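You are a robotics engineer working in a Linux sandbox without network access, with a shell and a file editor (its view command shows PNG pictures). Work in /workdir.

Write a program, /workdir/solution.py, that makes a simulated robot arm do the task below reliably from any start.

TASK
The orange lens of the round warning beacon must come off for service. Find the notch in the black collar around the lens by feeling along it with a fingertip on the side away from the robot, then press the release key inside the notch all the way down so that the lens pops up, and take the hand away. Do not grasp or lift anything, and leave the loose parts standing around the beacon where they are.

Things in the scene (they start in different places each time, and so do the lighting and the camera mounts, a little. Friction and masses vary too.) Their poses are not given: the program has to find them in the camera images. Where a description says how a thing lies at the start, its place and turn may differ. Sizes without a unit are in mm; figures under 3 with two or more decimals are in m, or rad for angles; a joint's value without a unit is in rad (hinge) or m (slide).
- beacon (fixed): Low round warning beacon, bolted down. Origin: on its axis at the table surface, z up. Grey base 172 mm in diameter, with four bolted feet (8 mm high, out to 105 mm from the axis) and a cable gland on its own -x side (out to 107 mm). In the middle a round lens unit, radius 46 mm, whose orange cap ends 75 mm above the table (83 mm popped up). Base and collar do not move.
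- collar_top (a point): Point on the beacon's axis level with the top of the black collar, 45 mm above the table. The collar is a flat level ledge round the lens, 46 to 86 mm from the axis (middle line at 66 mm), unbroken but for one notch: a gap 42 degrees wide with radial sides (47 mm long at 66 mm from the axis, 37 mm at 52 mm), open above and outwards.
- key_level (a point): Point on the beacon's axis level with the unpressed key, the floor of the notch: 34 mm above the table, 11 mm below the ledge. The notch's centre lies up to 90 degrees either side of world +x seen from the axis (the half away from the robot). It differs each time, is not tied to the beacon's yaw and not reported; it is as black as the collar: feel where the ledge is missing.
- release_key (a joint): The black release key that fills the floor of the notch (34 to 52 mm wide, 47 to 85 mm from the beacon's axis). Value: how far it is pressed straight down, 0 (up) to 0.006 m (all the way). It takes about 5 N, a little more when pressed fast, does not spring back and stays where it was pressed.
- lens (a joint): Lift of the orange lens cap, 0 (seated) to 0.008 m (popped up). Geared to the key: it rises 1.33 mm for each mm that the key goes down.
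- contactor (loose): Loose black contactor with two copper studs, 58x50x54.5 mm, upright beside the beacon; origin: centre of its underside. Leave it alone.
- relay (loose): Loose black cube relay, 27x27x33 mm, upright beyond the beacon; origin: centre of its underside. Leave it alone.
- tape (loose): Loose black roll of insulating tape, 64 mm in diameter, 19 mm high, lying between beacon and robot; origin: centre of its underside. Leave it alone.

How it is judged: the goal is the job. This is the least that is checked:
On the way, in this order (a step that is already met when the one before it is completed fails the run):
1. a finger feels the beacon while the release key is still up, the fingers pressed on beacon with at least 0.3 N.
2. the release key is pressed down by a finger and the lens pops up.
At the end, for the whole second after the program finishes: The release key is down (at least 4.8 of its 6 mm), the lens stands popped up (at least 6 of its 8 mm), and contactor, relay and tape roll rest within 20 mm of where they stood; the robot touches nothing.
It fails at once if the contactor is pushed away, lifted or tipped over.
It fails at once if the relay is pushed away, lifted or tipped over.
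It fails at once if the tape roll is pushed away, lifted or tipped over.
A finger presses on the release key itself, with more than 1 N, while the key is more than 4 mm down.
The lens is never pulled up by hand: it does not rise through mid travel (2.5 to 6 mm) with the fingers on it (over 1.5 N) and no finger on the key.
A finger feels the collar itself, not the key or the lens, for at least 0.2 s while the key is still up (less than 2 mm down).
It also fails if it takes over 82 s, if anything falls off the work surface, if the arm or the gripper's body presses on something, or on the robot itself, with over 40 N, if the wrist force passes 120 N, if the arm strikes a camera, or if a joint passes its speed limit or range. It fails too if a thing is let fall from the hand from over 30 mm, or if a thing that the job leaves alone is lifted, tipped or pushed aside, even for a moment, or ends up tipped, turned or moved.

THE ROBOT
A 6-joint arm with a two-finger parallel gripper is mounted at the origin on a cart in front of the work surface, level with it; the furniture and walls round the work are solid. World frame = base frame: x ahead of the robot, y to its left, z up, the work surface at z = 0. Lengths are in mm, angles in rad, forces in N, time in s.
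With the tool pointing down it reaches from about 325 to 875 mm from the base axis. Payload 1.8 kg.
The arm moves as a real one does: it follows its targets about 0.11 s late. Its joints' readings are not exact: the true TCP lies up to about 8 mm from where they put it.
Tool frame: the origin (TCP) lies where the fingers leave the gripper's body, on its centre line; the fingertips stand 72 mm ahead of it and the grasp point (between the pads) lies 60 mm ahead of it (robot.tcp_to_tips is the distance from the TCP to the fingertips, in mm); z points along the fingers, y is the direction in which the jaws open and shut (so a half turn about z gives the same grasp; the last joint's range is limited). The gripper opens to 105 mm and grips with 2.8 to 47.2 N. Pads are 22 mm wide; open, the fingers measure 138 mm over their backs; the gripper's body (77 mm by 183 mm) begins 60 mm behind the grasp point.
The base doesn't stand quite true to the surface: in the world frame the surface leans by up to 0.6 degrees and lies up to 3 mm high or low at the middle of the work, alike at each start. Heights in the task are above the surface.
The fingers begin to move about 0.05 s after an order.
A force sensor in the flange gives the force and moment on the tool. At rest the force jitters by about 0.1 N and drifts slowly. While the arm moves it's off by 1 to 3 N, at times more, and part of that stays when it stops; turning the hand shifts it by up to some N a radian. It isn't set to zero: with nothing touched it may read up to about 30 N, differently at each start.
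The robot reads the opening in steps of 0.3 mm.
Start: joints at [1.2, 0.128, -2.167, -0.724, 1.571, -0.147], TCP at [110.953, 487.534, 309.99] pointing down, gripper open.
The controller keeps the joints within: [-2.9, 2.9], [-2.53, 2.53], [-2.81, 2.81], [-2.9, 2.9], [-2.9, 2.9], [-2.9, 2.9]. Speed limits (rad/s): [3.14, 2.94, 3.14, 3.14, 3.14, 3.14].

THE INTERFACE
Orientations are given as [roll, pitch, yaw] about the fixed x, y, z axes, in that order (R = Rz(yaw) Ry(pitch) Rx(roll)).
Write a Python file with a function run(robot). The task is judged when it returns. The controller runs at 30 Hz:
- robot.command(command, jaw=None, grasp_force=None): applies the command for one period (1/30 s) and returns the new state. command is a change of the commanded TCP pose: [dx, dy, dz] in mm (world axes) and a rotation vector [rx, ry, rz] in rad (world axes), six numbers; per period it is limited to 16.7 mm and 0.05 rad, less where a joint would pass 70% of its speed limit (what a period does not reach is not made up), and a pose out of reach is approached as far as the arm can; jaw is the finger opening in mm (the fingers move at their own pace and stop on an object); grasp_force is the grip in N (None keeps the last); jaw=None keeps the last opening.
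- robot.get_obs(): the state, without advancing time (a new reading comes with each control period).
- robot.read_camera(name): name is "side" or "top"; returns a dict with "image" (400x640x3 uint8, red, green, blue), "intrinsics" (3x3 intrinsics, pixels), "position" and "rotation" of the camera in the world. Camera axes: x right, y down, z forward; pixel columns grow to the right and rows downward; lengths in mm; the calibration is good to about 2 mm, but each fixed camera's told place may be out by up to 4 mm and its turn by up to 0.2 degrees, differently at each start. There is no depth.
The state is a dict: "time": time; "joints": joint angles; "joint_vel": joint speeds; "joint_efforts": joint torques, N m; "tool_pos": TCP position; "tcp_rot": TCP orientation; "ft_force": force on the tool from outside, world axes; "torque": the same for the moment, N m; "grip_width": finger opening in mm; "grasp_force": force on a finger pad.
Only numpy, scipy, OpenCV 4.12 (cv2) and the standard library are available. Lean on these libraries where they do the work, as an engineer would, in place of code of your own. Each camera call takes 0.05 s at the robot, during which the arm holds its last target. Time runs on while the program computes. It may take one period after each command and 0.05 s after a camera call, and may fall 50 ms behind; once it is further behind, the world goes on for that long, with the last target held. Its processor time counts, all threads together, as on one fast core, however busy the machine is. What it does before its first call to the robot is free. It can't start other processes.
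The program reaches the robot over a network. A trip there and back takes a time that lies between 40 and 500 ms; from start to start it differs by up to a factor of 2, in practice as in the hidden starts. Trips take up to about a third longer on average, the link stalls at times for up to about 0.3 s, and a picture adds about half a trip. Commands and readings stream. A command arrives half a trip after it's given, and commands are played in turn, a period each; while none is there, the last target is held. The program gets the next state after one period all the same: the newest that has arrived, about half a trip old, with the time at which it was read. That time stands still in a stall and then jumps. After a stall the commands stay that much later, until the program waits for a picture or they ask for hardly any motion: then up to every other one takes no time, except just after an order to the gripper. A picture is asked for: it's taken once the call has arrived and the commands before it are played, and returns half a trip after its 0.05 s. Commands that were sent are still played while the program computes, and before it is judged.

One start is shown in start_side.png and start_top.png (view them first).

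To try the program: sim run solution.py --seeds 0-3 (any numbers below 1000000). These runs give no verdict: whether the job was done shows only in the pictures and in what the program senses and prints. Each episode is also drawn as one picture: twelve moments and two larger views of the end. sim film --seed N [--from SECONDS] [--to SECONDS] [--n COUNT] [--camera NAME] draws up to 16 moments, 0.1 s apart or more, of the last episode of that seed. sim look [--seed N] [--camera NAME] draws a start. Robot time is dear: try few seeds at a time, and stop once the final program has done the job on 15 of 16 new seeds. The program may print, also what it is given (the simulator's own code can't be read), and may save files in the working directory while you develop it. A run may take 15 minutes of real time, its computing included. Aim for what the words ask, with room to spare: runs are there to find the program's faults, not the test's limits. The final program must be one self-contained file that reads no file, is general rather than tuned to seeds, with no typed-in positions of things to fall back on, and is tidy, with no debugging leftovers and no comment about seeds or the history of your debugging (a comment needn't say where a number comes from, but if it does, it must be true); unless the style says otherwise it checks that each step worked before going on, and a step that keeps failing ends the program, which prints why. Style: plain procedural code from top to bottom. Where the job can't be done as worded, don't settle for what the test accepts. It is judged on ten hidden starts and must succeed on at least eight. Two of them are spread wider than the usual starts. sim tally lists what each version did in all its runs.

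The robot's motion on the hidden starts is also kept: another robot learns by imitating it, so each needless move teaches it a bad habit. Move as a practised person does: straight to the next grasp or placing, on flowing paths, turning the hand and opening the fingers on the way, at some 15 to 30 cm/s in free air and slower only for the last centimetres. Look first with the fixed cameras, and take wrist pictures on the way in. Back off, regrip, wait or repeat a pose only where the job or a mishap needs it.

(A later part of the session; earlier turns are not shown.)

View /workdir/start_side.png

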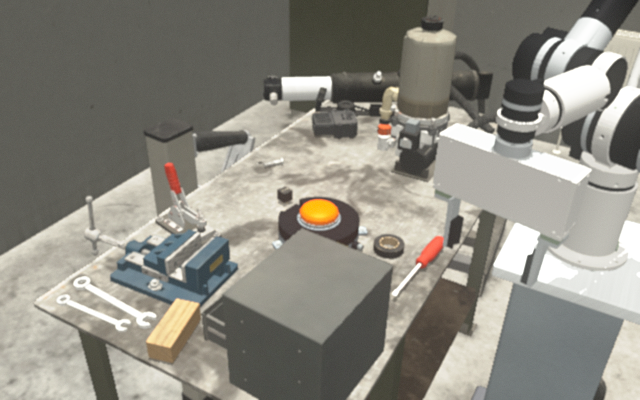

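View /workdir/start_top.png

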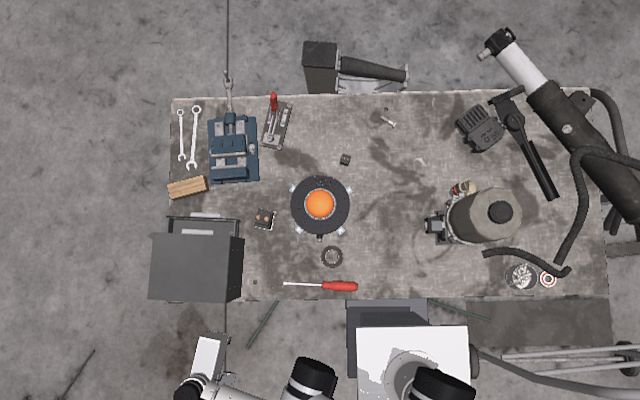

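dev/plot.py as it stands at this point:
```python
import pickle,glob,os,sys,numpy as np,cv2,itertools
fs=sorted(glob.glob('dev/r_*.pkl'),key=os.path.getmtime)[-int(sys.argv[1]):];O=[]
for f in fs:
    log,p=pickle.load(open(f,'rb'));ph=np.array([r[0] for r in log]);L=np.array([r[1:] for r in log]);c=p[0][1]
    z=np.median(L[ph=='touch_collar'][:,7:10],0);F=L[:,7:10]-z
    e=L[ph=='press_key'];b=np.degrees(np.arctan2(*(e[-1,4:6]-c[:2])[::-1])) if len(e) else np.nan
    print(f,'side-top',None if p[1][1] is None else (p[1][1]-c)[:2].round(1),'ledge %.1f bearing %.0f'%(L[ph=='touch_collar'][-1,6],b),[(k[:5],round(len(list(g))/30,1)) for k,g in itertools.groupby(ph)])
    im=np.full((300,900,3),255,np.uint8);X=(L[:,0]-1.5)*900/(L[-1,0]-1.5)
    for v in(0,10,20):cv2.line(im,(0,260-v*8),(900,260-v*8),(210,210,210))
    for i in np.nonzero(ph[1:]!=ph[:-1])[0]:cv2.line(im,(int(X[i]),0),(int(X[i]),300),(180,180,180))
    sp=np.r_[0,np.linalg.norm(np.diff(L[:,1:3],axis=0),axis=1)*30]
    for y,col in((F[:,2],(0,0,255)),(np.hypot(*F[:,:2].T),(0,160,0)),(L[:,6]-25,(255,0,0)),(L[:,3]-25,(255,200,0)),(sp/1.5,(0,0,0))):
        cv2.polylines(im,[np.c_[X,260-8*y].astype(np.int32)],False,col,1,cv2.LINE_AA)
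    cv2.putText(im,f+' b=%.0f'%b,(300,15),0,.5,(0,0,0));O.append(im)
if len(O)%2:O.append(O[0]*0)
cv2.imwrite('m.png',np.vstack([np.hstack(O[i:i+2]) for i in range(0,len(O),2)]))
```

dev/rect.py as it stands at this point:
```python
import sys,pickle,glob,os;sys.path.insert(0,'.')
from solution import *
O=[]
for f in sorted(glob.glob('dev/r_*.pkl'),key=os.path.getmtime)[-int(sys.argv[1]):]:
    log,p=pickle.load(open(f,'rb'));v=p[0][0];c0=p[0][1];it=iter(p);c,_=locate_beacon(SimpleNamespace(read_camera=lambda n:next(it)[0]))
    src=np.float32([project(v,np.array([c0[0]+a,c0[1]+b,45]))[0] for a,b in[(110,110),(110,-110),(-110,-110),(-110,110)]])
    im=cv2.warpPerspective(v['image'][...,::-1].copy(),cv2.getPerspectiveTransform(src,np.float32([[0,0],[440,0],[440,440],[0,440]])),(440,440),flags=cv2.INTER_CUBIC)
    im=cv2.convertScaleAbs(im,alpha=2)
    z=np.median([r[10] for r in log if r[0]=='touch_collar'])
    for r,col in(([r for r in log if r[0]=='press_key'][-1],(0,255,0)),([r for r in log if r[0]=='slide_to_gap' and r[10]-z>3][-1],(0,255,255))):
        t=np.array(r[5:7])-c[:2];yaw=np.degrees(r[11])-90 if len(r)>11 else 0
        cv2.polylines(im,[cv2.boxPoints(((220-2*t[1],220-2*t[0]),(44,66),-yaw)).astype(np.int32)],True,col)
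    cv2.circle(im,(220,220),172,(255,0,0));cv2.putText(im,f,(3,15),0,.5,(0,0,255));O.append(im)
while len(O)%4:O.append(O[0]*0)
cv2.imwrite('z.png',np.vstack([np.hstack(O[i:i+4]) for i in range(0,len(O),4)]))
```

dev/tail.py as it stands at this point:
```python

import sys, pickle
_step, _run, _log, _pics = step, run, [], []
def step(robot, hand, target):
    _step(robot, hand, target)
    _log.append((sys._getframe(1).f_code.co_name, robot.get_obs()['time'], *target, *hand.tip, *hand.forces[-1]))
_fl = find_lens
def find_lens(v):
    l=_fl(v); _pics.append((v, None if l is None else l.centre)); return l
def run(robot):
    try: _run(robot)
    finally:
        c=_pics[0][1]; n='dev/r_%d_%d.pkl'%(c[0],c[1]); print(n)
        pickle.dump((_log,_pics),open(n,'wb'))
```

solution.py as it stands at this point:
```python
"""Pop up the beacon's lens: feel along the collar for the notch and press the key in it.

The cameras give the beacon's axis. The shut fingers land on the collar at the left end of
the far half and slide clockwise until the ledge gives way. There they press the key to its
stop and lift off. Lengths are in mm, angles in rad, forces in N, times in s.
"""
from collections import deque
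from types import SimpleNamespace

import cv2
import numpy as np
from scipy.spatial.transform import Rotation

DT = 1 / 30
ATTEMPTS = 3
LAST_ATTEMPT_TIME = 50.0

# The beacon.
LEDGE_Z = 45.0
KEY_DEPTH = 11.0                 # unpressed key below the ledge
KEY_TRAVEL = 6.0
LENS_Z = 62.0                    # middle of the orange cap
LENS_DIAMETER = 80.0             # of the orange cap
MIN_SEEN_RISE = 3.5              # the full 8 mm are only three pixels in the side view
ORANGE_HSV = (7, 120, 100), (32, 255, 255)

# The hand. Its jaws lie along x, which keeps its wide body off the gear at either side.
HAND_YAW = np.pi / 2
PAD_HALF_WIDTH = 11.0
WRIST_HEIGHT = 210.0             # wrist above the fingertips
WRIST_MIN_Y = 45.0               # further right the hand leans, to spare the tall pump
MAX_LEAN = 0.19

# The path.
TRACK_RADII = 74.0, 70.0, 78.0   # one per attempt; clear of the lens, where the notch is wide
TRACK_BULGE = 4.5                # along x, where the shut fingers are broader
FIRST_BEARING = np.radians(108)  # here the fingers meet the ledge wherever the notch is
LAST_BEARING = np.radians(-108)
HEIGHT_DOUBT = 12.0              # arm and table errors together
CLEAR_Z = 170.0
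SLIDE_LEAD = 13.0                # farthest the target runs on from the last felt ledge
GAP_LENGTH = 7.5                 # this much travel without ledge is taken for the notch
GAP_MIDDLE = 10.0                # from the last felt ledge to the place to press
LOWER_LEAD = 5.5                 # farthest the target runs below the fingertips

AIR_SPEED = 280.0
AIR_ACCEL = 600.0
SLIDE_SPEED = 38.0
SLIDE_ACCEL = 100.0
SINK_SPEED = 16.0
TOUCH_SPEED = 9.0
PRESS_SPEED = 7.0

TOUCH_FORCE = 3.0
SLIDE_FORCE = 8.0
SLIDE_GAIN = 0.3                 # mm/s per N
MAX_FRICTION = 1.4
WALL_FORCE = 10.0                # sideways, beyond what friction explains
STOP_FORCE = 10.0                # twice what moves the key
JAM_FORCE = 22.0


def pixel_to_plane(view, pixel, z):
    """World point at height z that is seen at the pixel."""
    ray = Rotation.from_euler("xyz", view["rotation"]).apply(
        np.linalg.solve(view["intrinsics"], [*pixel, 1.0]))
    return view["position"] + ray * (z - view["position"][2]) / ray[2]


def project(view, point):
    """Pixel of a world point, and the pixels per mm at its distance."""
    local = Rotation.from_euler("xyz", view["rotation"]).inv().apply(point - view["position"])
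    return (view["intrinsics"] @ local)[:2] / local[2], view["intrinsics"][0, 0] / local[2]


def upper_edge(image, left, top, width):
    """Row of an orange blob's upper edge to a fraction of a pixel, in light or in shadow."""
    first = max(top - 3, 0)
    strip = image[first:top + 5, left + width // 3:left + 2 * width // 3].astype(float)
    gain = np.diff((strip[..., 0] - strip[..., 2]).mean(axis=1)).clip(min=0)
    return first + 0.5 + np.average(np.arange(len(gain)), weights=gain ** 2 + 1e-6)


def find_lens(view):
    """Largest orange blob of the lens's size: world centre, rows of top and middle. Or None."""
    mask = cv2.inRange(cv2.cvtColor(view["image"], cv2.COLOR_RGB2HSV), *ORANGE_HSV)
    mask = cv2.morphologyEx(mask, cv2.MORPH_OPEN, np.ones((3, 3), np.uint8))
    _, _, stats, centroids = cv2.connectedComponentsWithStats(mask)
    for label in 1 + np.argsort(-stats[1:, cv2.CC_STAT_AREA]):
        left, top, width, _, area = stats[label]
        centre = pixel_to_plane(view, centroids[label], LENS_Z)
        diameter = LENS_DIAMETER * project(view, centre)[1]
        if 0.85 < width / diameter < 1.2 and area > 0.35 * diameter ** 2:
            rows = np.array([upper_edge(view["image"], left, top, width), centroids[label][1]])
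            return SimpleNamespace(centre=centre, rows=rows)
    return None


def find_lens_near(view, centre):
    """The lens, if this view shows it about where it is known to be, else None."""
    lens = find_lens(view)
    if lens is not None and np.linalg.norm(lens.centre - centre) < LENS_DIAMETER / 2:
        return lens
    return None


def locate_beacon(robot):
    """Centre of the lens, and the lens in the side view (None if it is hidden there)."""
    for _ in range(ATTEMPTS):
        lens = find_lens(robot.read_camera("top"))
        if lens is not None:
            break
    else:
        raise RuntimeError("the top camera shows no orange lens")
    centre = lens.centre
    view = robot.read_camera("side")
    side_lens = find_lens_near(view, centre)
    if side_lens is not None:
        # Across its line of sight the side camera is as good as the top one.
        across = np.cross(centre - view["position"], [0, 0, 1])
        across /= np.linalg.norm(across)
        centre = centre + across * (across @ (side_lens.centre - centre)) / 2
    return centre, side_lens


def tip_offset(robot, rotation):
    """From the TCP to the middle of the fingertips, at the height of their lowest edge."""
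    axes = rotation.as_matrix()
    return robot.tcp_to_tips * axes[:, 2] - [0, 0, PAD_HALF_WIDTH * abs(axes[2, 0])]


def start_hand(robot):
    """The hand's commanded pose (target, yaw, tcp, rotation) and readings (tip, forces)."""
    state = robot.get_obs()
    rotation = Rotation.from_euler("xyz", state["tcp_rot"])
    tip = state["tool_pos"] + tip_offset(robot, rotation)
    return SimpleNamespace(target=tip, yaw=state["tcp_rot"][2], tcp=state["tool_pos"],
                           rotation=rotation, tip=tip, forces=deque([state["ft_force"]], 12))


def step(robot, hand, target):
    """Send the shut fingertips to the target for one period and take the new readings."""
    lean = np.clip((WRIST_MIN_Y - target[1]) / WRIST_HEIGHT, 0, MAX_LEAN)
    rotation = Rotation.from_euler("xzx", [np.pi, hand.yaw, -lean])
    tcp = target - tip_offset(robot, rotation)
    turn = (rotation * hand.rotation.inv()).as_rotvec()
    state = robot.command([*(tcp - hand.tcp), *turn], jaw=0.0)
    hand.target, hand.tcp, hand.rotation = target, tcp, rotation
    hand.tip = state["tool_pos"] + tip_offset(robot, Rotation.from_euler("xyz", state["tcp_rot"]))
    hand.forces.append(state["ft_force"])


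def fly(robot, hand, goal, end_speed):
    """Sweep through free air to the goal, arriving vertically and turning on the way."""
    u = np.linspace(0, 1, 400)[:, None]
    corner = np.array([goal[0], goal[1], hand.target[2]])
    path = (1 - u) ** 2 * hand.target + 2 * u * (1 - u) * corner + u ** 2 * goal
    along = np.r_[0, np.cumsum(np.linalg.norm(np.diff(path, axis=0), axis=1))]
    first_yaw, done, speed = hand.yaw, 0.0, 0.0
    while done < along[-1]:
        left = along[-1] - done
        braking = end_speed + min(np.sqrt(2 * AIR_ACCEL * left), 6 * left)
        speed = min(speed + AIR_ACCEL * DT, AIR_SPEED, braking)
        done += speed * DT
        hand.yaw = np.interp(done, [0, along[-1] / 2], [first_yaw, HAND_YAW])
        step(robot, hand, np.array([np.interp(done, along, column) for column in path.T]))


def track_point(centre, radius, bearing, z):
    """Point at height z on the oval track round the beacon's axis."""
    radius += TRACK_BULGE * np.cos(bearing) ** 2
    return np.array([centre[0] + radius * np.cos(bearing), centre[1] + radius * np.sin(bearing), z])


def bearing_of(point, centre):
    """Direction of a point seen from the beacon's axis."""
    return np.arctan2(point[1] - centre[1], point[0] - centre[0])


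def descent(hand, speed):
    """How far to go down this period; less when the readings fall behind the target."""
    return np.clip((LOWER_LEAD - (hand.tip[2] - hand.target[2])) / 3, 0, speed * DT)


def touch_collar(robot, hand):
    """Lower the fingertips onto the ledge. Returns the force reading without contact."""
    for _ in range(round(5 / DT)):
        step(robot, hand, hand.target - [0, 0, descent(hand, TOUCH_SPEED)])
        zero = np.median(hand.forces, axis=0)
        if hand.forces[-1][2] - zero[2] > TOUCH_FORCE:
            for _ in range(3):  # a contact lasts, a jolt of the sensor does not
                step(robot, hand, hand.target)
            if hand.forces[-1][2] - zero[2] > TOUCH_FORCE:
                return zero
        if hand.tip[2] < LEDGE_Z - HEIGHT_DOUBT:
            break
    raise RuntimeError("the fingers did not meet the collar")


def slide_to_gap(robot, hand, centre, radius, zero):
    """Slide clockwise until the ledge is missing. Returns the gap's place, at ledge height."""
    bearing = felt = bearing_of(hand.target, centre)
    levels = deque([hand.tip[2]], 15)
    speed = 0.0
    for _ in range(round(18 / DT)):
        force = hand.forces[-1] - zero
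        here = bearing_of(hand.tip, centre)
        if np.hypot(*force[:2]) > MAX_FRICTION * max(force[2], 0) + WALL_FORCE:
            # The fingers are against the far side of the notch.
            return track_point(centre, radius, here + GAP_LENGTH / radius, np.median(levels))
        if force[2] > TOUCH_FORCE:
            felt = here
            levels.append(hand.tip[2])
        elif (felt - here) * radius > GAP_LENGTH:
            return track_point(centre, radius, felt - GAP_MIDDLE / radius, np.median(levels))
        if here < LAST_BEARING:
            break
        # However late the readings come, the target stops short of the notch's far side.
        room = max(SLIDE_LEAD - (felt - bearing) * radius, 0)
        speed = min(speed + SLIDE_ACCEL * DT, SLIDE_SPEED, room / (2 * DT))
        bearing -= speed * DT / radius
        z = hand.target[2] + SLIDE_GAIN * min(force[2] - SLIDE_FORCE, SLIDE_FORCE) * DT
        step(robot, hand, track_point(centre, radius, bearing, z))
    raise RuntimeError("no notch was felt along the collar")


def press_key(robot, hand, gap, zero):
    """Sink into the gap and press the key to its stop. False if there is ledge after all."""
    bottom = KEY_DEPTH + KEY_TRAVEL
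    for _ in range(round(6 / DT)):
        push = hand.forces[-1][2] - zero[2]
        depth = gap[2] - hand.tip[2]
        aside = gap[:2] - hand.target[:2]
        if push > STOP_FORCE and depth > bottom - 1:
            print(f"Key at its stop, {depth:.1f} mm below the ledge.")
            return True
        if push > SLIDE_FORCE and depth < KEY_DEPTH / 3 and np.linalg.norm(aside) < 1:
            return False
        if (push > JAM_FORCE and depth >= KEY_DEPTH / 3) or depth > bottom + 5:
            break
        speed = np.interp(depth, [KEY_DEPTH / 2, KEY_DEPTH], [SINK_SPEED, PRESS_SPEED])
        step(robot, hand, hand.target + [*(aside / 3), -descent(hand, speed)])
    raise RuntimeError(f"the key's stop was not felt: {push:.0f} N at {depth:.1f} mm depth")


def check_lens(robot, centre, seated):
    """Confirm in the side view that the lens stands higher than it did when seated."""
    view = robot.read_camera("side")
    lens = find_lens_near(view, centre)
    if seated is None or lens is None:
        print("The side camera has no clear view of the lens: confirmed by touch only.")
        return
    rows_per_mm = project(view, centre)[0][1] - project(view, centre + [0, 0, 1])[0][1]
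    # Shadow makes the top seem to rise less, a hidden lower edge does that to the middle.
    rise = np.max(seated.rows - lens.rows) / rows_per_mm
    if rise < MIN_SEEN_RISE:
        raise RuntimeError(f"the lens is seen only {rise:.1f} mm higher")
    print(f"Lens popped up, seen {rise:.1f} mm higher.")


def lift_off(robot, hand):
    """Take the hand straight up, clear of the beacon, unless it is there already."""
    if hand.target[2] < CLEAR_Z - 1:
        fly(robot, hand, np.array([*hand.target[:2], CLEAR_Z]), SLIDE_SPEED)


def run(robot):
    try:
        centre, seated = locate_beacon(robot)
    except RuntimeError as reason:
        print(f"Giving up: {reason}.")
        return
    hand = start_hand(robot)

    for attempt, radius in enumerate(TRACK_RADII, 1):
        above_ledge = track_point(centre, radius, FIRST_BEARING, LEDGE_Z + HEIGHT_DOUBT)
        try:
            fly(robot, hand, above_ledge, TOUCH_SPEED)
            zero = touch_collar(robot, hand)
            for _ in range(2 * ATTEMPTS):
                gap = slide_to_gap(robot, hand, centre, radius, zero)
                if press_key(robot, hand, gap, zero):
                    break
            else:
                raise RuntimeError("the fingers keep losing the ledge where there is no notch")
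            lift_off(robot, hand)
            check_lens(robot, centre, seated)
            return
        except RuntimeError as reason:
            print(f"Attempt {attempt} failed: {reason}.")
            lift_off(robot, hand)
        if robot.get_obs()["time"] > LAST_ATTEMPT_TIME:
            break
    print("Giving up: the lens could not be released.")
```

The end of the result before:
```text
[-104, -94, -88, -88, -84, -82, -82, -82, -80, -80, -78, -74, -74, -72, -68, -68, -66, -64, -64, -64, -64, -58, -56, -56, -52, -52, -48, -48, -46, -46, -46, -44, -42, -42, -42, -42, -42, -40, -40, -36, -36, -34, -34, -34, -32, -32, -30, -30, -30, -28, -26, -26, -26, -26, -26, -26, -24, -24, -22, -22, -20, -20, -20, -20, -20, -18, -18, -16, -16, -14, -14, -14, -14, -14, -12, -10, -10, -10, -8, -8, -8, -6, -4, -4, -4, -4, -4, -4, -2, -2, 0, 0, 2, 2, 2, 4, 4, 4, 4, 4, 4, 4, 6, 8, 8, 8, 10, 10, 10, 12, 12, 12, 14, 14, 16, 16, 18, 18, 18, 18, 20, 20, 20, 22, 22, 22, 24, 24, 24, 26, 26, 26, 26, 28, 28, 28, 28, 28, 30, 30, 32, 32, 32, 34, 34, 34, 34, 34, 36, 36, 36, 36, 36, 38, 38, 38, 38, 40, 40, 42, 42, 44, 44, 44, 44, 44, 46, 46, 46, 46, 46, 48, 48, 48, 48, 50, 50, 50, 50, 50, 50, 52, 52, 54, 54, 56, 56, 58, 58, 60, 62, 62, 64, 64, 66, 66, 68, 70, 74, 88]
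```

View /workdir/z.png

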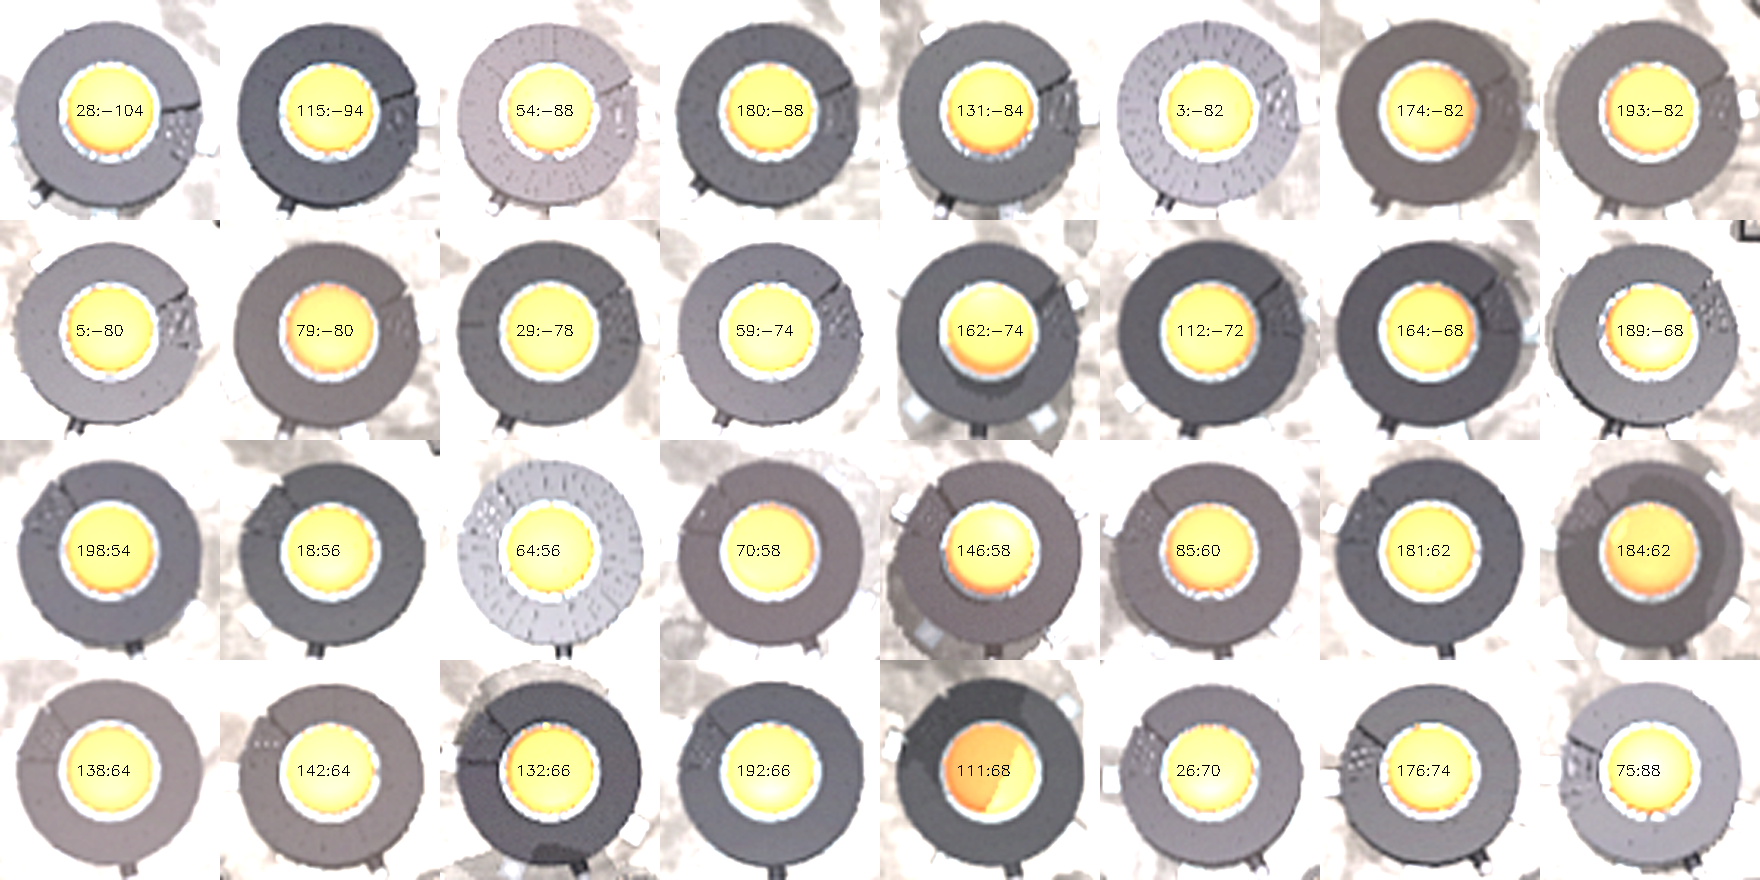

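```bash
cd /workdir; python3 - <<'E'
s=open('solution.py').read()
def rep(a,b):
    global s
    assert s.count(a)==1,a
    s=s.replace(a,b)
rep("LENS_Z = 62.0","LENS_Z = 64.0")
rep("74.0, 70.0, 78.0","75.0, 71.0, 79.0")
rep("TRACK_BULGE = 4.5","TRACK_BULGE = 5.0")
rep("np.cos(bearing) ** 2","abs(np.cos(bearing))")
rep("np.radians(108)  # here the fingers meet the ledge wherever the notch is","np.radians(120)  # well outside the notch's range, so the fingers meet ledge")
rep("np.radians(-108)","np.radians(-130)")
rep("GAP_LENGTH = 7.5                 # this much travel without ledge is taken for the notch\n",
"GAP_LENGTH = 8.0                 # with no ledge felt, this much travel means the notch,\nGAP_DROP = 1.0                   # and so does a drop of this much\n")
rep("GAP_MIDDLE = 10.0 ","GAP_MIDDLE = 8.0  ")
rep("here + GAP_LENGTH / radius","here + GAP_MIDDLE / radius")
rep("elif (felt - here) * radius > GAP_LENGTH:","elif (felt - here) * radius > GAP_LENGTH or hand.tip[2] < np.median(levels) - GAP_DROP:")
rep("JAM_FORCE = 22.0\n","JAM_FORCE = 22.0\nYIELD_FORCE = 2.0                # in the notch the hand gives way to more than this sideways\nYIELD_GAIN = 0.6                 # mm/s per N\n")
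rep('''        push = hand.forces[-1][2] - zero[2]
        depth = gap[2] - hand.tip[2]
        aside = gap[:2] - hand.target[:2]
        if push > STOP_FORCE and depth > bottom - 1:
''','''        force = hand.forces[-1] - zero
        push, depth = force[2], gap[2] - hand.tip[2]
        spot = spot + YIELD_GAIN * DT * (force[:2] - force[:2].clip(-YIELD_FORCE, YIELD_FORCE))
        aside = spot - hand.target[:2]
        shortfall = max(bottom - depth, 0)  # each mm of it calls for a firmer stop
        if shortfall < 1 and push > STOP_FORCE * (1 + shortfall):
''')
rep("    bottom = KEY_DEPTH + KEY_TRAVEL\n","    bottom = KEY_DEPTH + KEY_TRAVEL\n    spot = gap[:2]\n")
rep('''    """From the TCP to the middle of the fingertips, at the height of their lowest edge."""
    axes = rotation.as_matrix()
    return robot.tcp_to_tips * axes[:, 2] - [0, 0, PAD_HALF_WIDTH * abs(axes[2, 0])]
''','''    """From the TCP to the point under the grasp point, level with the fingers' lowest edge."""
    axes = rotation.as_matrix()
    lowest = robot.tcp_to_tips * axes[2, 2] - PAD_HALF_WIDTH * abs(axes[2, 0])
    return np.array([*(TCP_TO_GRASP * axes[:2, 2]), lowest])
''')
rep("PAD_HALF_WIDTH = 11.0\n","TCP_TO_GRASP = 60.0\nPAD_HALF_WIDTH = 11.0\n")
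open('solution.py','w').write(s)
E
cat solution.py dev/tail.py > dev/t.py; for s in 28 75 79 123 156; do sim run dev/t.py --seeds $s; done; python3 dev/plot.py 5
```

View /workdir/m.png

```text
seed 28: ran (17.37 s)
  peaks (forces smoothed over 0.04 s; joint_speed as a share of its limit): {'wrist_N': 25.47, 'joint_speed': 0.28}
  printed:
    Key at its stop, 17.3 mm below the ledge.
    Lens popped up, seen 6.7 mm higher.
    dev/r_556_157.pkl
seed 28 drawn, picture: /workdir/pics/film_11_28.png
1 run
seed 75: stopped at 5.97 s: the force at the wrist passed 120 N (5.97 s)
  peaks (forces smoothed over 0.04 s; joint_speed as a share of its limit): {'wrist_N': 122.94, 'joint_speed': 0.27}
  printed:
    dev/r_502_215.pkl
seed 75 drawn, picture: /workdir/pics/film_12_75.png
1 run
seed 79: ran (17.34 s)
  peaks (forces smoothed over 0.04 s; joint_speed as a share of its limit): {'wrist_N': 24.94, 'joint_speed': 0.26}
  printed:
    Key at its stop, 17.4 mm below the ledge.
    Lens popped up, seen 7.1 mm higher.
    dev/r_604_64.pkl
seed 79 drawn, picture: /workdir/pics/film_13_79.png
1 run
seed 123: ran (16.25 s)
  peaks (forces smoothed over 0.04 s; joint_speed as a share of its limit): {'wrist_N': 27.5, 'joint_speed': 0.28}
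  printed:
    Key at its stop, 17.3 mm below the ledge.
    Lens popped up, seen 7.8 mm higher.
    dev/r_543_47.pkl
seed 123 drawn, picture: /workdir/pics/film_14_123.png
1 run
seed 156: stopped at 5.47 s: the force at the wrist passed 120 N (5.47 s)
  peaks (forces smoothed over 0.04 s; joint_speed as a share of its limit): {'wrist_N': 120.89, 'joint_speed': 0.35}
  printed:
    dev/r_469_60.pkl
seed 156 drawn, picture: /workdir/pics/film_15_156.png
1 run
dev/r_556_157.pkl side-top [-4.7 10.5] ledge 45.2 bearing -104 [('fly', 2.6), ('touch', 1.6), ('slide', 8.6), ('press', 2.0), ('fly', 0.9)]
dev/r_502_215.pkl side-top [-1.6  7.1] ledge 45.0 bearing 110 [('fly', 2.4), ('touch', 1.7), ('slide', 0.5), ('press', 0.6), ('slide', 0.6)]
dev/r_604_64.pkl side-top [7.6 3.9] ledge 45.4 bearing -79 [('fly', 2.9), ('touch', 1.6), ('slide', 8.2), ('press', 2.1), ('fly', 0.9)]
dev/r_543_47.pkl side-top [-7.3  3.4] ledge 44.5 bearing -67 [('fly', 2.8), ('touch', 1.7), ('slide', 7.1), ('press', 2.0), ('fly', 0.9)]
dev/r_469_60.pkl side-top [-11.6  20. ] ledge 43.7 bearing nan [('fly', 2.6), ('touch', 1.9), ('slide', 0.7)]
```

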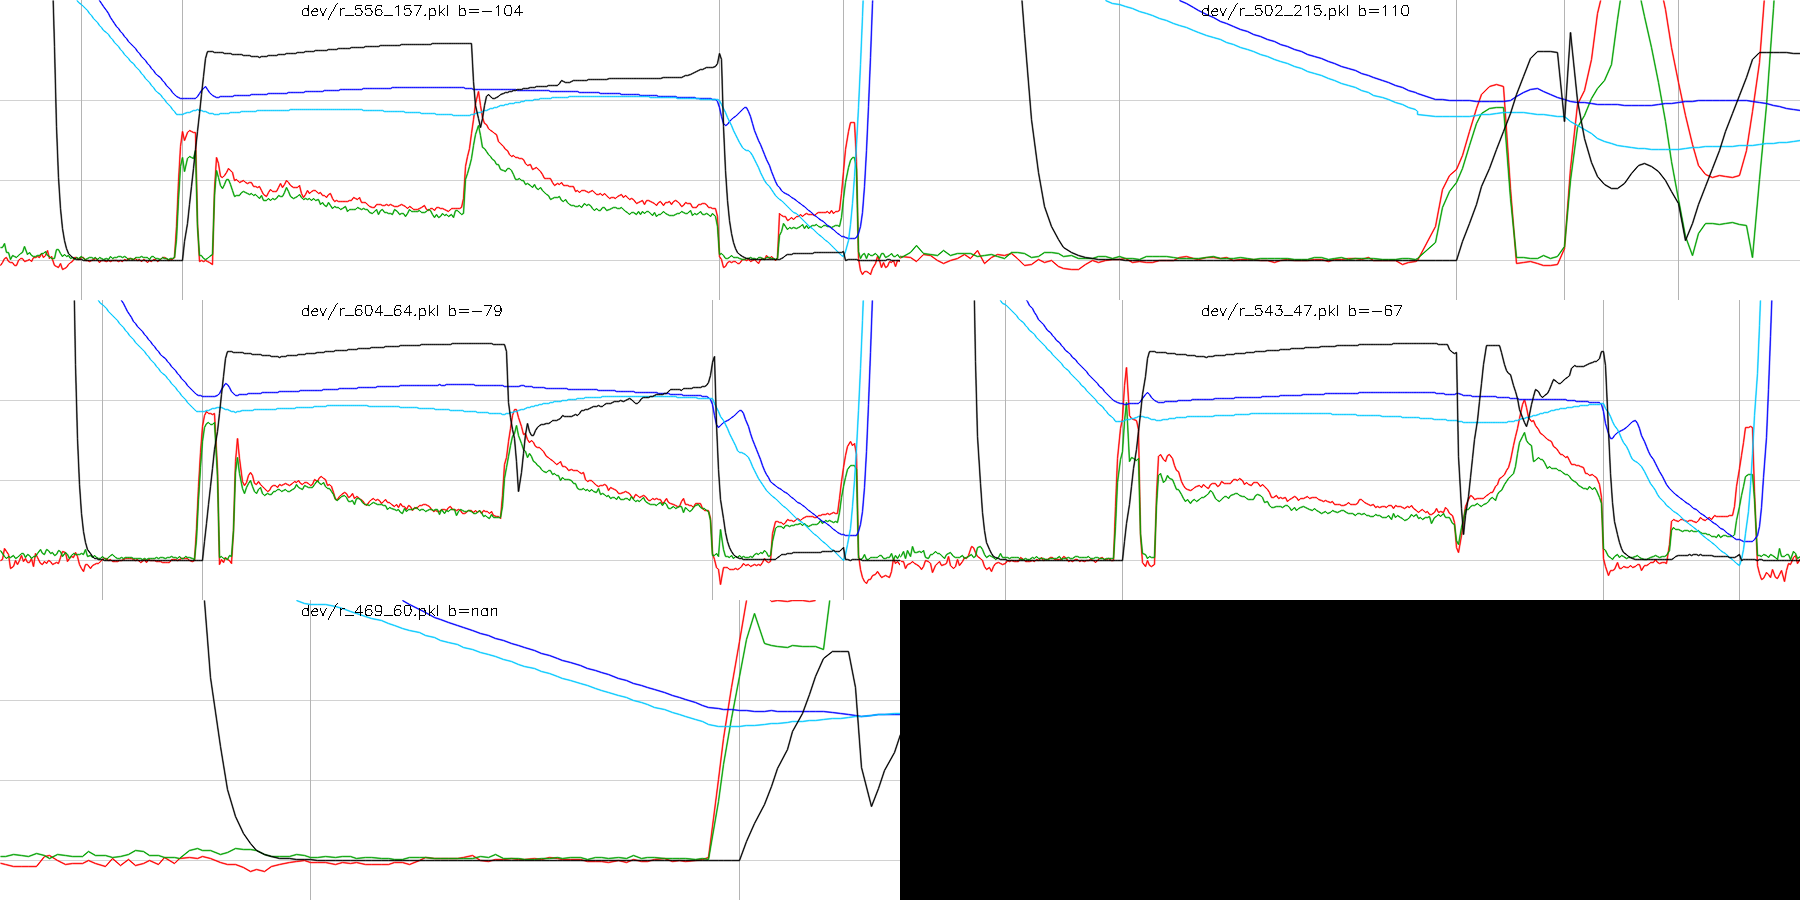

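```bash
cd /workdir; python3 - <<'E'
import pickle,numpy as np
np.set_printoptions(suppress=True,linewidth=220,precision=2)
for f in('469_60','502_215','543_47'):
    log,p=pickle.load(open(f'dev/r_{f}.pkl','rb'));i=[r[0] for r in log].index('slide_to_gap');print(f)
    for r in log[i-8:i+(55 if f!='543_47' else 24)]:
        a=np.array(r[2:]);print(r[0][:5],'%.2f'%r[1],a[:3],a[3:6],(a[6:]-log[100][8:]).round(1))
E
```

```text
469_60
touch 4.48 [429.57 126.51  42.89] [429.14 126.95  45.02] [-0.4  0.   0. ]
touch 4.53 [429.57 126.51  42.59] [429.1  126.94  44.63] [-0.4 -0.1  0.1]
touch 4.56 [429.57 126.51  42.29] [429.07 126.94  44.32] [-0.2  0.1  0.3]
touch 4.58 [429.57 126.51  41.99] [429.04 126.94  44.09] [-0.2 -0.   0.6]
touch 4.62 [429.57 126.51  41.69] [429.13 126.96  43.93] [-7.5 -1.  10.3]
touch 4.65 [429.57 126.51  41.69] [429.18 126.96  43.86] [-12.1  -1.8  15.4]
touch 4.68 [429.57 126.51  41.69] [429.23 126.98  43.77] [-17.8  -2.6  21.8]
touch 4.72 [429.57 126.51  41.69] [429.27 126.99  43.69] [-23.   -3.6  27.5]
slide 4.75 [429.67 126.56  41.77] [429.31 126.99  43.63] [-27.6  -4.   32.6]
slide 4.78 [429.87 126.66  41.85] [429.33 127.    43.59] [-30.8  -4.7  36. ]
slide 4.83 [430.18 126.81  41.93] [429.3  126.99  43.61] [-27.   -4.2  33.6]
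slide 4.86 [430.6  127.02  42.01] [429.29 126.99  43.63] [-26.8  -4.   32.6]
slide 4.88 [431.11 127.27  42.09] [429.29 126.99  43.62] [-26.7  -3.9  32.7]
slide 4.92 [431.74 127.56  42.17] [429.29 126.99  43.62] [-26.6  -3.9  32.6]
slide 4.95 [432.47 127.89  42.25] [429.29 126.99  43.62] [-26.8  -4.1  32.6]
slide 4.99 [433.31 128.27  42.33] [429.29 126.99  43.62] [-26.7  -4.   32.7]
slide 5.03 [434.25 128.67  42.41] [429.29 126.99  43.62] [-26.7  -4.1  32.5]
slide 5.05 [435.31 129.11  42.49] [429.29 126.99  43.62] [-26.7  -3.9  32.8]
slide 5.08 [436.48 129.57  42.57] [429.29 126.99  43.62] [-26.3  -4.1  33.5]
slide 5.12 [437.7  130.03  42.65] [429.35 127.01  43.49] [-35.3  -5.2  47.1]
slide 5.16 [438.93 130.46  42.73] [429.44 127.03  43.33] [-47.8  -6.8  64.8]
slide 5.19 [440.16 130.88  42.81] [429.53 127.05  43.18] [-60.6  -8.6  81.9]
slide 5.22 [441.19 131.2   42.89] [429.62 127.08  43.03] [-73.5 -10.   99.6]
slide 5.25 [441.75 131.37  42.97] [429.7  127.1   42.96] [-79.  -10.7 106.5]
slide 5.29 [442.07 131.47  43.05] [430.94 127.26  43.08] [-67.   -9.2  95. ]
slide 5.33 [442.49 131.59  43.13] [432.39 127.44  43.14] [-70.4  -9.   91.2]
slide 5.35 [443.03 131.75  43.21] [433.65 127.6   43.23] [-57.8  -6.8  81.3]
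slide 5.39 [443.68 131.93  43.29] [434.73 127.75  43.21] [-64.   -8.2  85.7]
slide 5.42 [444.44 132.13  43.37] [435.06 127.79  43.18] [-69.3  -9.3  90.3]
502_215
touch 4.02 [464.16 282.67  44.1 ] [464.34 283.19  46.23] [-0.2 -0.5 -0.4]
touch 4.05 [464.16 282.67  43.8 ] [464.34 283.19  45.93] [-0.1 -0.3 -0.2]
touch 4.06 [464.16 282.67  43.5 ] [464.34 283.19  45.85] [-0.  -0.4 -0. ]
touch 4.06 [464.16 282.67  43.2 ] [464.34 283.19  45.85] [-0.  -0.4 -0. ]
touch 4.15 [464.16 282.67  42.9 ] [464.37 283.21  45.1 ] [-2.1 -1.4  4.2]
touch 4.18 [464.16 282.67  42.9 ] [464.42 283.24  45.01] [-6.2 -3.1  8.8]
touch 4.22 [464.16 282.67  42.9 ] [464.45 283.25  44.97] [-8.  -3.8 10.5]
touch 4.25 [464.16 282.67  42.9 ] [464.46 283.26  44.96] [-9.  -4.3 11.3]
slide 4.28 [464.27 282.73  42.93] [464.48 283.27  44.93] [-10.6  -5.1  13. ]
slide 4.32 [464.47 282.83  42.98] [464.51 283.29  44.88] [-13.2  -6.2  16.1]
slide 4.35 [464.78 282.98  43.06] [464.54 283.3   44.83] [-15.8  -7.2  19. ]
slide 4.38 [465.19 283.18  43.14] [464.55 283.31  44.8 ] [-16.9  -7.8  20.7]
slide 4.42 [465.71 283.43  43.22] [464.55 283.31  44.79] [-17.5  -8.1  21.7]
slide 4.45 [466.33 283.73  43.3 ] [464.55 283.31  44.79] [-17.6  -8.   22. ]
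slide 4.48 [467.06 284.06  43.38] [464.55 283.31  44.79] [-17.6  -8.1  21.6]
slide 4.52 [467.9  284.44  43.46] [465.   283.49  44.96] [-7.1 -3.6  9. ]
slide 4.55 [468.85 284.84  43.47] [466.11 283.97  45.41] [-0.3 -0.5 -0.5]
slide 4.58 [469.91 285.28  43.39] [467.46 284.56  45.93] [-0.5 -0.3 -0.3]
slide 4.62 [471.08 285.74  43.31] [468.76 285.13  46.36] [-0.3 -0.2 -0.2]
slide 4.65 [472.3  286.2   43.23] [469.74 285.56  46.41] [-0.3 -0.3 -0.4]
slide 4.68 [473.53 286.63  43.14] [470.42 285.85  46.07] [-0.5 -0.7 -0.7]
slide 4.72 [474.76 287.05  43.06] [471.1  286.15  45.66] [-0.3 -0.4 -0.7]
slide 4.75 [476.   287.44  42.97] [471.92 286.51  45.31] [-0.5 -0.4 -0.6]
slide 4.78 [476.83 287.69  42.88] [472.87 286.92  45.02] [-1.5 -1.3  1.4]
press 4.82 [475.48 287.25  42.35] [473.8  287.34  44.83] [-9.1 -4.5 11.4]
press 4.85 [474.53 286.94  41.82] [474.61 287.7   44.68] [-15.2  -7.5  19.5]
press 4.88 [473.81 286.7   41.28] [475.32 288.01  44.64] [-16.7  -7.8  21.1]
press 4.92 [473.24 286.5   40.75] [475.6  288.14  44.59] [-18.6  -8.7  25.1]
press 4.95 [472.74 286.33  40.22] [475.61 288.14  44.5 ] [-19.8  -9.1  30.9]
press 4.98 [472.3  286.17  39.81] [475.61 288.15  44.44] [-20.6  -9.5  34.5]
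press 5.02 [471.87 286.02  39.52] [475.63 288.16  44.4 ] [-22.4 -10.4  36.8]
press 5.05 [471.46 285.86  39.31] [475.69 288.19  44.38] [-27.4 -13.   39. ]
press 5.08 [471.01 285.68  39.17] [475.75 288.22  44.31] [-33.  -15.2  44. ]
press 5.12 [470.51 285.48  39.05] [475.76 288.22  44.27] [-33.5 -15.2  47. ]
press 5.15 [469.96 285.26  38.96] [475.72 288.21  44.29] [-31.2 -14.3  45.3]
press 5.18 [469.41 285.03  38.9 ] [475.67 288.18  44.32] [-27.9 -12.8  42.8]
press 5.22 [468.87 284.81  38.87] [475.62 288.16  44.37] [-24.4 -11.2  39.5]
press 5.25 [468.35 284.6   38.87] [475.56 288.13  44.44] [-20.4  -9.2  35.6]
press 5.28 [467.89 284.42  38.87] [475.49 288.09  44.51] [-16.   -7.4  31.3]
press 5.32 [467.49 284.26  38.87] [475.42 288.06  44.6 ] [-11.4  -5.3  26.6]
press 5.35 [467.16 284.14  38.87] [475.34 288.01  44.68] [-7.2 -3.2 22.2]
slide 5.38 [467.28 284.16  38.95] [475.26 287.98  44.77] [-3.  -1.3 18. ]
slide 5.42 [467.49 284.25  39.03] [475.19 287.94  44.86] [ 0.3 -0.1 14.4]
slide 5.45 [467.8  284.39  39.1 ] [475.12 287.9   44.92] [ 2.8  1.2 11.8]
slide 5.48 [468.22 284.58  39.14] [475.09 287.89  44.96] [ 3.9  1.6 10.7]
slide 5.52 [468.75 284.8   39.16] [475.09 287.89  44.96] [ 3.9  1.6 10.3]
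slide 5.55 [469.38 285.07  39.19] [475.08 287.89  44.96] [ 3.7  1.6 10.5]
slide 5.58 [470.13 285.37  39.21] [475.08 287.89  44.96] [ 3.9  1.8 10.4]
slide 5.62 [470.98 285.7   39.24] [475.09 287.89  44.96] [ 4.1  1.7 10.3]
slide 5.65 [471.94 286.07  39.26] [475.08 287.89  44.96] [ 3.9  1.6 10.5]
slide 5.68 [473.02 286.45  39.29] [475.09 287.89  44.9 ] [ 3.6  1.6 13.7]
slide 5.72 [474.2  286.86  39.34] [475.15 287.93  44.81] [-0.5 -0.2 18.5]
slide 5.75 [475.44 287.26  39.42] [475.31 288.    44.7 ] [-9.4 -4.2 24.6]
slide 5.78 [476.68 287.64  39.5 ] [475.44 288.07  44.5 ] [-17.9  -8.1  36.3]
slide 5.82 [477.93 288.    39.58] [475.6  288.15  44.31] [-29.  -12.9  48.4]
slide 5.85 [479.18 288.34  39.66] [475.74 288.22  44.13] [-39.7 -17.9  60.1]
slide 5.88 [480.44 288.65  39.74] [475.87 288.29  43.96] [-50.8 -22.8  72.8]
slide 5.92 [481.7  288.94  39.82] [476.   288.36  43.8 ] [-62.6 -28.5  86. ]
slide 5.95 [482.96 289.21  39.9 ] [476.12 288.42  43.63] [-74.2 -33.7  99.5]
543_47
touch 4.55 [502.16 113.92  43.54] [502.33 114.44  45.82] [0.2 0.1 0.1]
touch 4.58 [502.16 113.92  43.24] [502.33 114.44  45.52] [ 0.2 -0.1  0.2]
touch 4.62 [502.16 113.92  42.94] [502.33 114.44  45.22] [ 0.2 -0.   0. ]
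touch 4.65 [502.16 113.92  42.64] [502.33 114.44  44.92] [ 0.3 -0.3 -0. ]
touch 4.68 [502.16 113.92  42.34] [502.41 114.45  44.76] [-4.1 -0.6  6.7]
touch 4.72 [502.16 113.92  42.34] [502.48 114.46  44.65] [-9.6 -1.  12.7]
touch 4.75 [502.16 113.92  42.34] [502.58 114.47  44.58] [-12.4  -1.3  16.5]
touch 4.78 [502.16 113.92  42.34] [502.71 114.48  44.55] [-13.4  -1.4  17.7]
slide 4.82 [502.26 113.97  42.42] [502.75 114.49  44.49] [-17.1  -1.7  21.8]
slide 4.85 [502.47 114.07  42.5 ] [502.77 114.49  44.45] [-19.4  -1.8  24.1]
slide 4.88 [502.77 114.23  42.58] [502.96 114.5   44.53] [-12.2  -1.2  18.1]
slide 4.92 [503.19 114.43  42.66] [502.98 114.5   44.54] [-12.6  -1.3  17.7]
slide 4.95 [503.7  114.68  42.74] [502.98 114.51  44.54] [-12.6  -1.2  17.6]
slide 4.98 [504.33 114.97  42.82] [502.97 114.51  44.54] [-12.3  -1.2  17.5]
slide 5.02 [505.06 115.31  42.9 ] [503.03 114.51  44.55] [-12.6  -1.2  16.3]
slide 5.05 [505.9  115.68  42.98] [503.65 114.55  44.76] [-3.2 -0.4  3.2]
slide 5.08 [506.84 116.09  42.93] [504.76 114.63  45.22] [-0.3 -0.9 -0.2]
slide 5.12 [507.9  116.52  42.85] [505.98 114.73  45.65] [-0.5 -0.4 -0.7]
slide 5.15 [509.07 116.99  42.76] [507.07 114.82  45.89] [-0.1 -0.2 -0. ]
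slide 5.18 [510.29 117.44  42.68] [507.75 114.88  45.65] [-0.2 -0.4 -0.6]
slide 5.22 [511.52 117.88  42.59] [508.37 114.93  45.29] [-0.2 -0.3 -0.8]
slide 5.25 [512.75 118.29  42.5 ] [509.15 114.99  44.96] [-0.2 -0.3 -0.5]
slide 5.28 [513.99 118.68  42.42] [510.08 115.07  44.77] [-6.7 -0.7  8. ]
slide 5.32 [515.24 119.05  42.42] [511.14 115.17  44.71] [-10.4  -0.7  13. ]
slide 5.35 [516.49 119.4   42.46] [512.31 115.26  44.72] [-10.6  -0.9  13.2]
slide 5.38 [517.74 119.72  42.51] [513.58 115.36  44.74] [-9.6 -0.9 12.6]
slide 5.42 [519.   120.03  42.56] [514.89 115.47  44.76] [-9.7 -1.1 12.3]
slide 5.45 [520.26 120.31  42.6 ] [516.23 115.57  44.77] [-10.4  -0.8  13.1]
slide 5.48 [521.53 120.57  42.65] [517.54 115.68  44.79] [-10.1  -1.   13.2]
slide 5.52 [522.79 120.81  42.7 ] [518.85 115.79  44.81] [-9.9 -1.2 12.8]
slide 5.55 [524.06 121.02  42.75] [520.16 115.89  44.84] [-9.3 -1.4 11.9]
slide 5.58 [525.34 121.21  42.78] [521.47 116.    44.86] [-8.7 -1.4 11.3]
```

```bash
cd /workdir; python3 - <<'E'
s=open('solution.py').read()
def rep(a,b):
    global s
    assert s.count(a)==1,a
    s=s.replace(a,b)
def block(a,b,new):
    global s
    s=s[:s.index(a)]+new+s[s.index(b):]
rep("np.radians(120)  # well outside the notch's range, so the fingers meet ledge","np.radians(150)  # the glide from here lands well short of the notch's range")
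rep("TOUCH_SPEED = 9.0\n","GLIDE_SPEED = 22.0               # along the track while landing,\nGLIDE_SINK = 7.0                 # and downwards\n")
rep("JAM_FORCE = 22.0\n","JAM_FORCE = 22.0\nWEDGE_FORCE = 35.0\n")
block("def fly(","def track_point",'''def fly(robot, hand, goal, arrival):
    """Sweep through free air to the goal, turning on the way, and arrive with that velocity."""
    end_speed = np.linalg.norm(arrival)
    corner = [goal[0], goal[1], hand.target[2]]
    run_in = goal - RUN_IN * arrival / end_speed
    curve = BPoly(np.array([hand.target, corner, run_in, goal])[:, None], [0, 1])
    path = curve(np.linspace(0, 1, 400))
    along = np.r_[0, np.cumsum(np.linalg.norm(np.diff(path, axis=0), axis=1))]
    first_yaw, done, speed = hand.yaw, 0.0, 0.0
    while done < along[-1]:
        left = along[-1] - done
        braking = end_speed + min(np.sqrt(2 * AIR_ACCEL * left), 6 * left)
        speed = min(speed + AIR_ACCEL * DT, AIR_SPEED, braking)
        done += speed * DT
        hand.yaw = np.interp(done, [0, along[-1] / 3], [first_yaw, HAND_YAW])
        step(robot, hand, np.array([np.interp(done, along, column) for column in path.T]))


''')
rep("from scipy.spatial","from scipy.interpolate import BPoly\nfrom scipy.spatial")
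rep("CLEAR_Z = 170.0\n","CLEAR_Z = 170.0\nRUN_IN = 15.0                    # rounds the flight into the glide\n")
block("def descent(","def slide_to_gap",'''def land_on_collar(robot, hand, centre, radius):
    """Glide down along the track onto the ledge. Returns the force reading without contact.

    The fingers land moving because, pressed on at rest, they stick and wedge when they start.
    """
    bearing, z = bearing_of(hand.target, centre), hand.target[2]
    for _ in range(round(5 / DT)):
        pace = descent_pace(hand)
        bearing -= pace * GLIDE_SPEED * DT / radius
        z -= pace * GLIDE_SINK * DT
        step(robot, hand, track_point(centre, radius, bearing, z))
        zero = np.median(hand.forces, axis=0)
        if min(hand.forces[-1][2], hand.forces[-2][2]) - zero[2] > LANDING_FORCE:
            return zero
        if hand.tip[2] < LEDGE_Z - HEIGHT_DOUBT:
            break
    raise RuntimeError("the fingers did not meet the collar")


''')
rep("def land_on_collar",'''def descent_pace(hand):
    """Share of full speed for going down: less when the readings fall behind the target."""
    return np.clip(LOWER_LEAD - (hand.tip[2] - hand.target[2]), 0, 1)


def land_on_collar''')
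rep("TOUCH_FORCE = 3.0\n","LANDING_FORCE = 2.0\nTOUCH_FORCE = 3.0\n")
rep("-descent(hand, speed)","-descent_pace(hand) * speed * DT")
rep('''    bearing = felt = bearing_of(hand.target, centre)
''','''    bearing, felt = bearing_of(hand.target, centre), bearing_of(hand.tip, centre)
''')
rep("    speed = 0.0\n","    speed = GLIDE_SPEED\n")
rep('''        if np.hypot(*force[:2]) >''','''        if force[2] > WEDGE_FORCE:
            raise RuntimeError("the fingers wedged on the collar")
        if np.hypot(*force[:2]) >''')
rep('''        if push > SLIDE_FORCE and depth < KEY_DEPTH / 3 and np.linalg.norm(aside) < 1:
            return False
        if (push > JAM_FORCE and depth >= KEY_DEPTH / 3) or depth > bottom + 5:
''','''        if push > (JAM_FORCE if depth > KEY_DEPTH / 2 else STOP_FORCE) or depth > bottom + 5:
''')
rep("            return True\n","            return\n")
rep(" False if there is ledge after all.","")
block("            fly(robot, hand, above_ledge","            lift_off(robot, hand)\n            check",'''            fly(robot, hand, above_ledge, glide)
            zero = land_on_collar(robot, hand, centre, radius)
            gap = slide_to_gap(robot, hand, centre, radius, zero)
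            press_key(robot, hand, gap, zero)
''')
rep("    hand = start_hand(robot)\n","""    hand = start_hand(robot)
    glide = np.array([GLIDE_SPEED * np.sin(FIRST_BEARING), -GLIDE_SPEED * np.cos(FIRST_BEARING),
                      -GLIDE_SINK])
""")
rep("CLEAR_Z]), SLIDE_SPEED)","CLEAR_Z]), np.array([0, 0, SLIDE_SPEED]))")
open('solution.py','w').write(s)
E
sed -i "s/touch_collar/land_on_collar/g" dev/plot.py dev/rect.py; sed -i 's/yaw=np.degrees(r\[11\])-90 if len(r)>11 else 0/yaw=0/' dev/rect.py; sed -i 's/a\[6:\]-log\[100\]\[8:\]/a[6:9]-log[100][8:11]/' dev/dump.py
sed -i "s/\*hand.forces\[-1\]))/*hand.forces[-1], *robot.get_obs()['joints'], *robot.get_obs()['tcp_rot']))/" dev/tail.py
python3 - <<'E'
from solution import *
# clearance of the approach from the box (x 245..480, y>478, z<176)
for c in([440,330],[550,330],[670,330]):
    P=[];h=SimpleNamespace(target=np.array([111,487,238.]),yaw=1.347)
    import solution as S;S.step=lambda r,h,t:P.append([*t,h.yaw])
    fly(None,h,track_point(c,75,FIRST_BEARING,57),np.array([11,19,-7.]));P=np.array(P)
    def d(hx,hy,dz):return np.linalg.norm(np.maximum(0,np.c_[np.maximum(245-P[:,0]-hx,P[:,0]-hx-480),478-P[:,1]-hy,P[:,2]+dz-176]),axis=1).min().round()
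    print(c,d(17,12,0),d(92,39+92*np.cos(P[:,3]),71),len(P)/30)
E
cat solution.py dev/tail.py > dev/t.py; for s in 75 156; do sim run dev/t.py --seeds $s; done; python3 dev/plot.py 2
```

View /workdir/m.png

```text
[440, 330] 57.0 69.0 1.8
[550, 330] 57.0 69.0 2.1333333333333333
[670, 330] 57.0 69.0 2.5
seed 75: ran (13.66 s)
  peaks (forces smoothed over 0.04 s; joint_speed as a share of its limit): {'wrist_N': 67.92, 'joint_speed': 0.34}
  printed:
    Attempt 1 failed: the fingers wedged on the collar.
    Key at its stop, 16.9 mm below the ledge.
    Lens popped up, seen 6.6 mm higher.
    dev/r_502_215.pkl
seed 75 drawn, picture: /workdir/pics/film_16_75.png
1 run
seed 156: ran (15.28 s)
  peaks (forces smoothed over 0.04 s; joint_speed as a share of its limit): {'wrist_N': 95.16, 'joint_speed': 0.49}
  printed:
    Attempt 1 failed: the fingers wedged on the collar.
    Attempt 2 failed: the fingers wedged on the collar.
    Attempt 3 failed: the fingers wedged on the collar.
    Giving up: the lens could not be released.
    dev/r_469_60.pkl
seed 156 drawn, picture: /workdir/pics/film_17_156.png
1 run
dev/r_502_215.pkl side-top [-1.6  7.1] ledge 45.0 bearing 87 [('fly', 2.2), ('land_', 2.1), ('slide', 0.1), ('fly', 1.8), ('land_', 2.1), ('slide', 1.1), ('press', 1.8), ('fly', 0.9)]
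dev/r_469_60.pkl side-top [-11.6  20. ] ledge 43.8 bearing nan [('fly', 2.4), ('land_', 2.2), ('slide', 0.1), ('fly', 1.8), ('land_', 2.2), ('slide', 0.1), ('fly', 1.8), ('land_', 2.2), ('slide', 0.1), ('fly', 0.8)]
```

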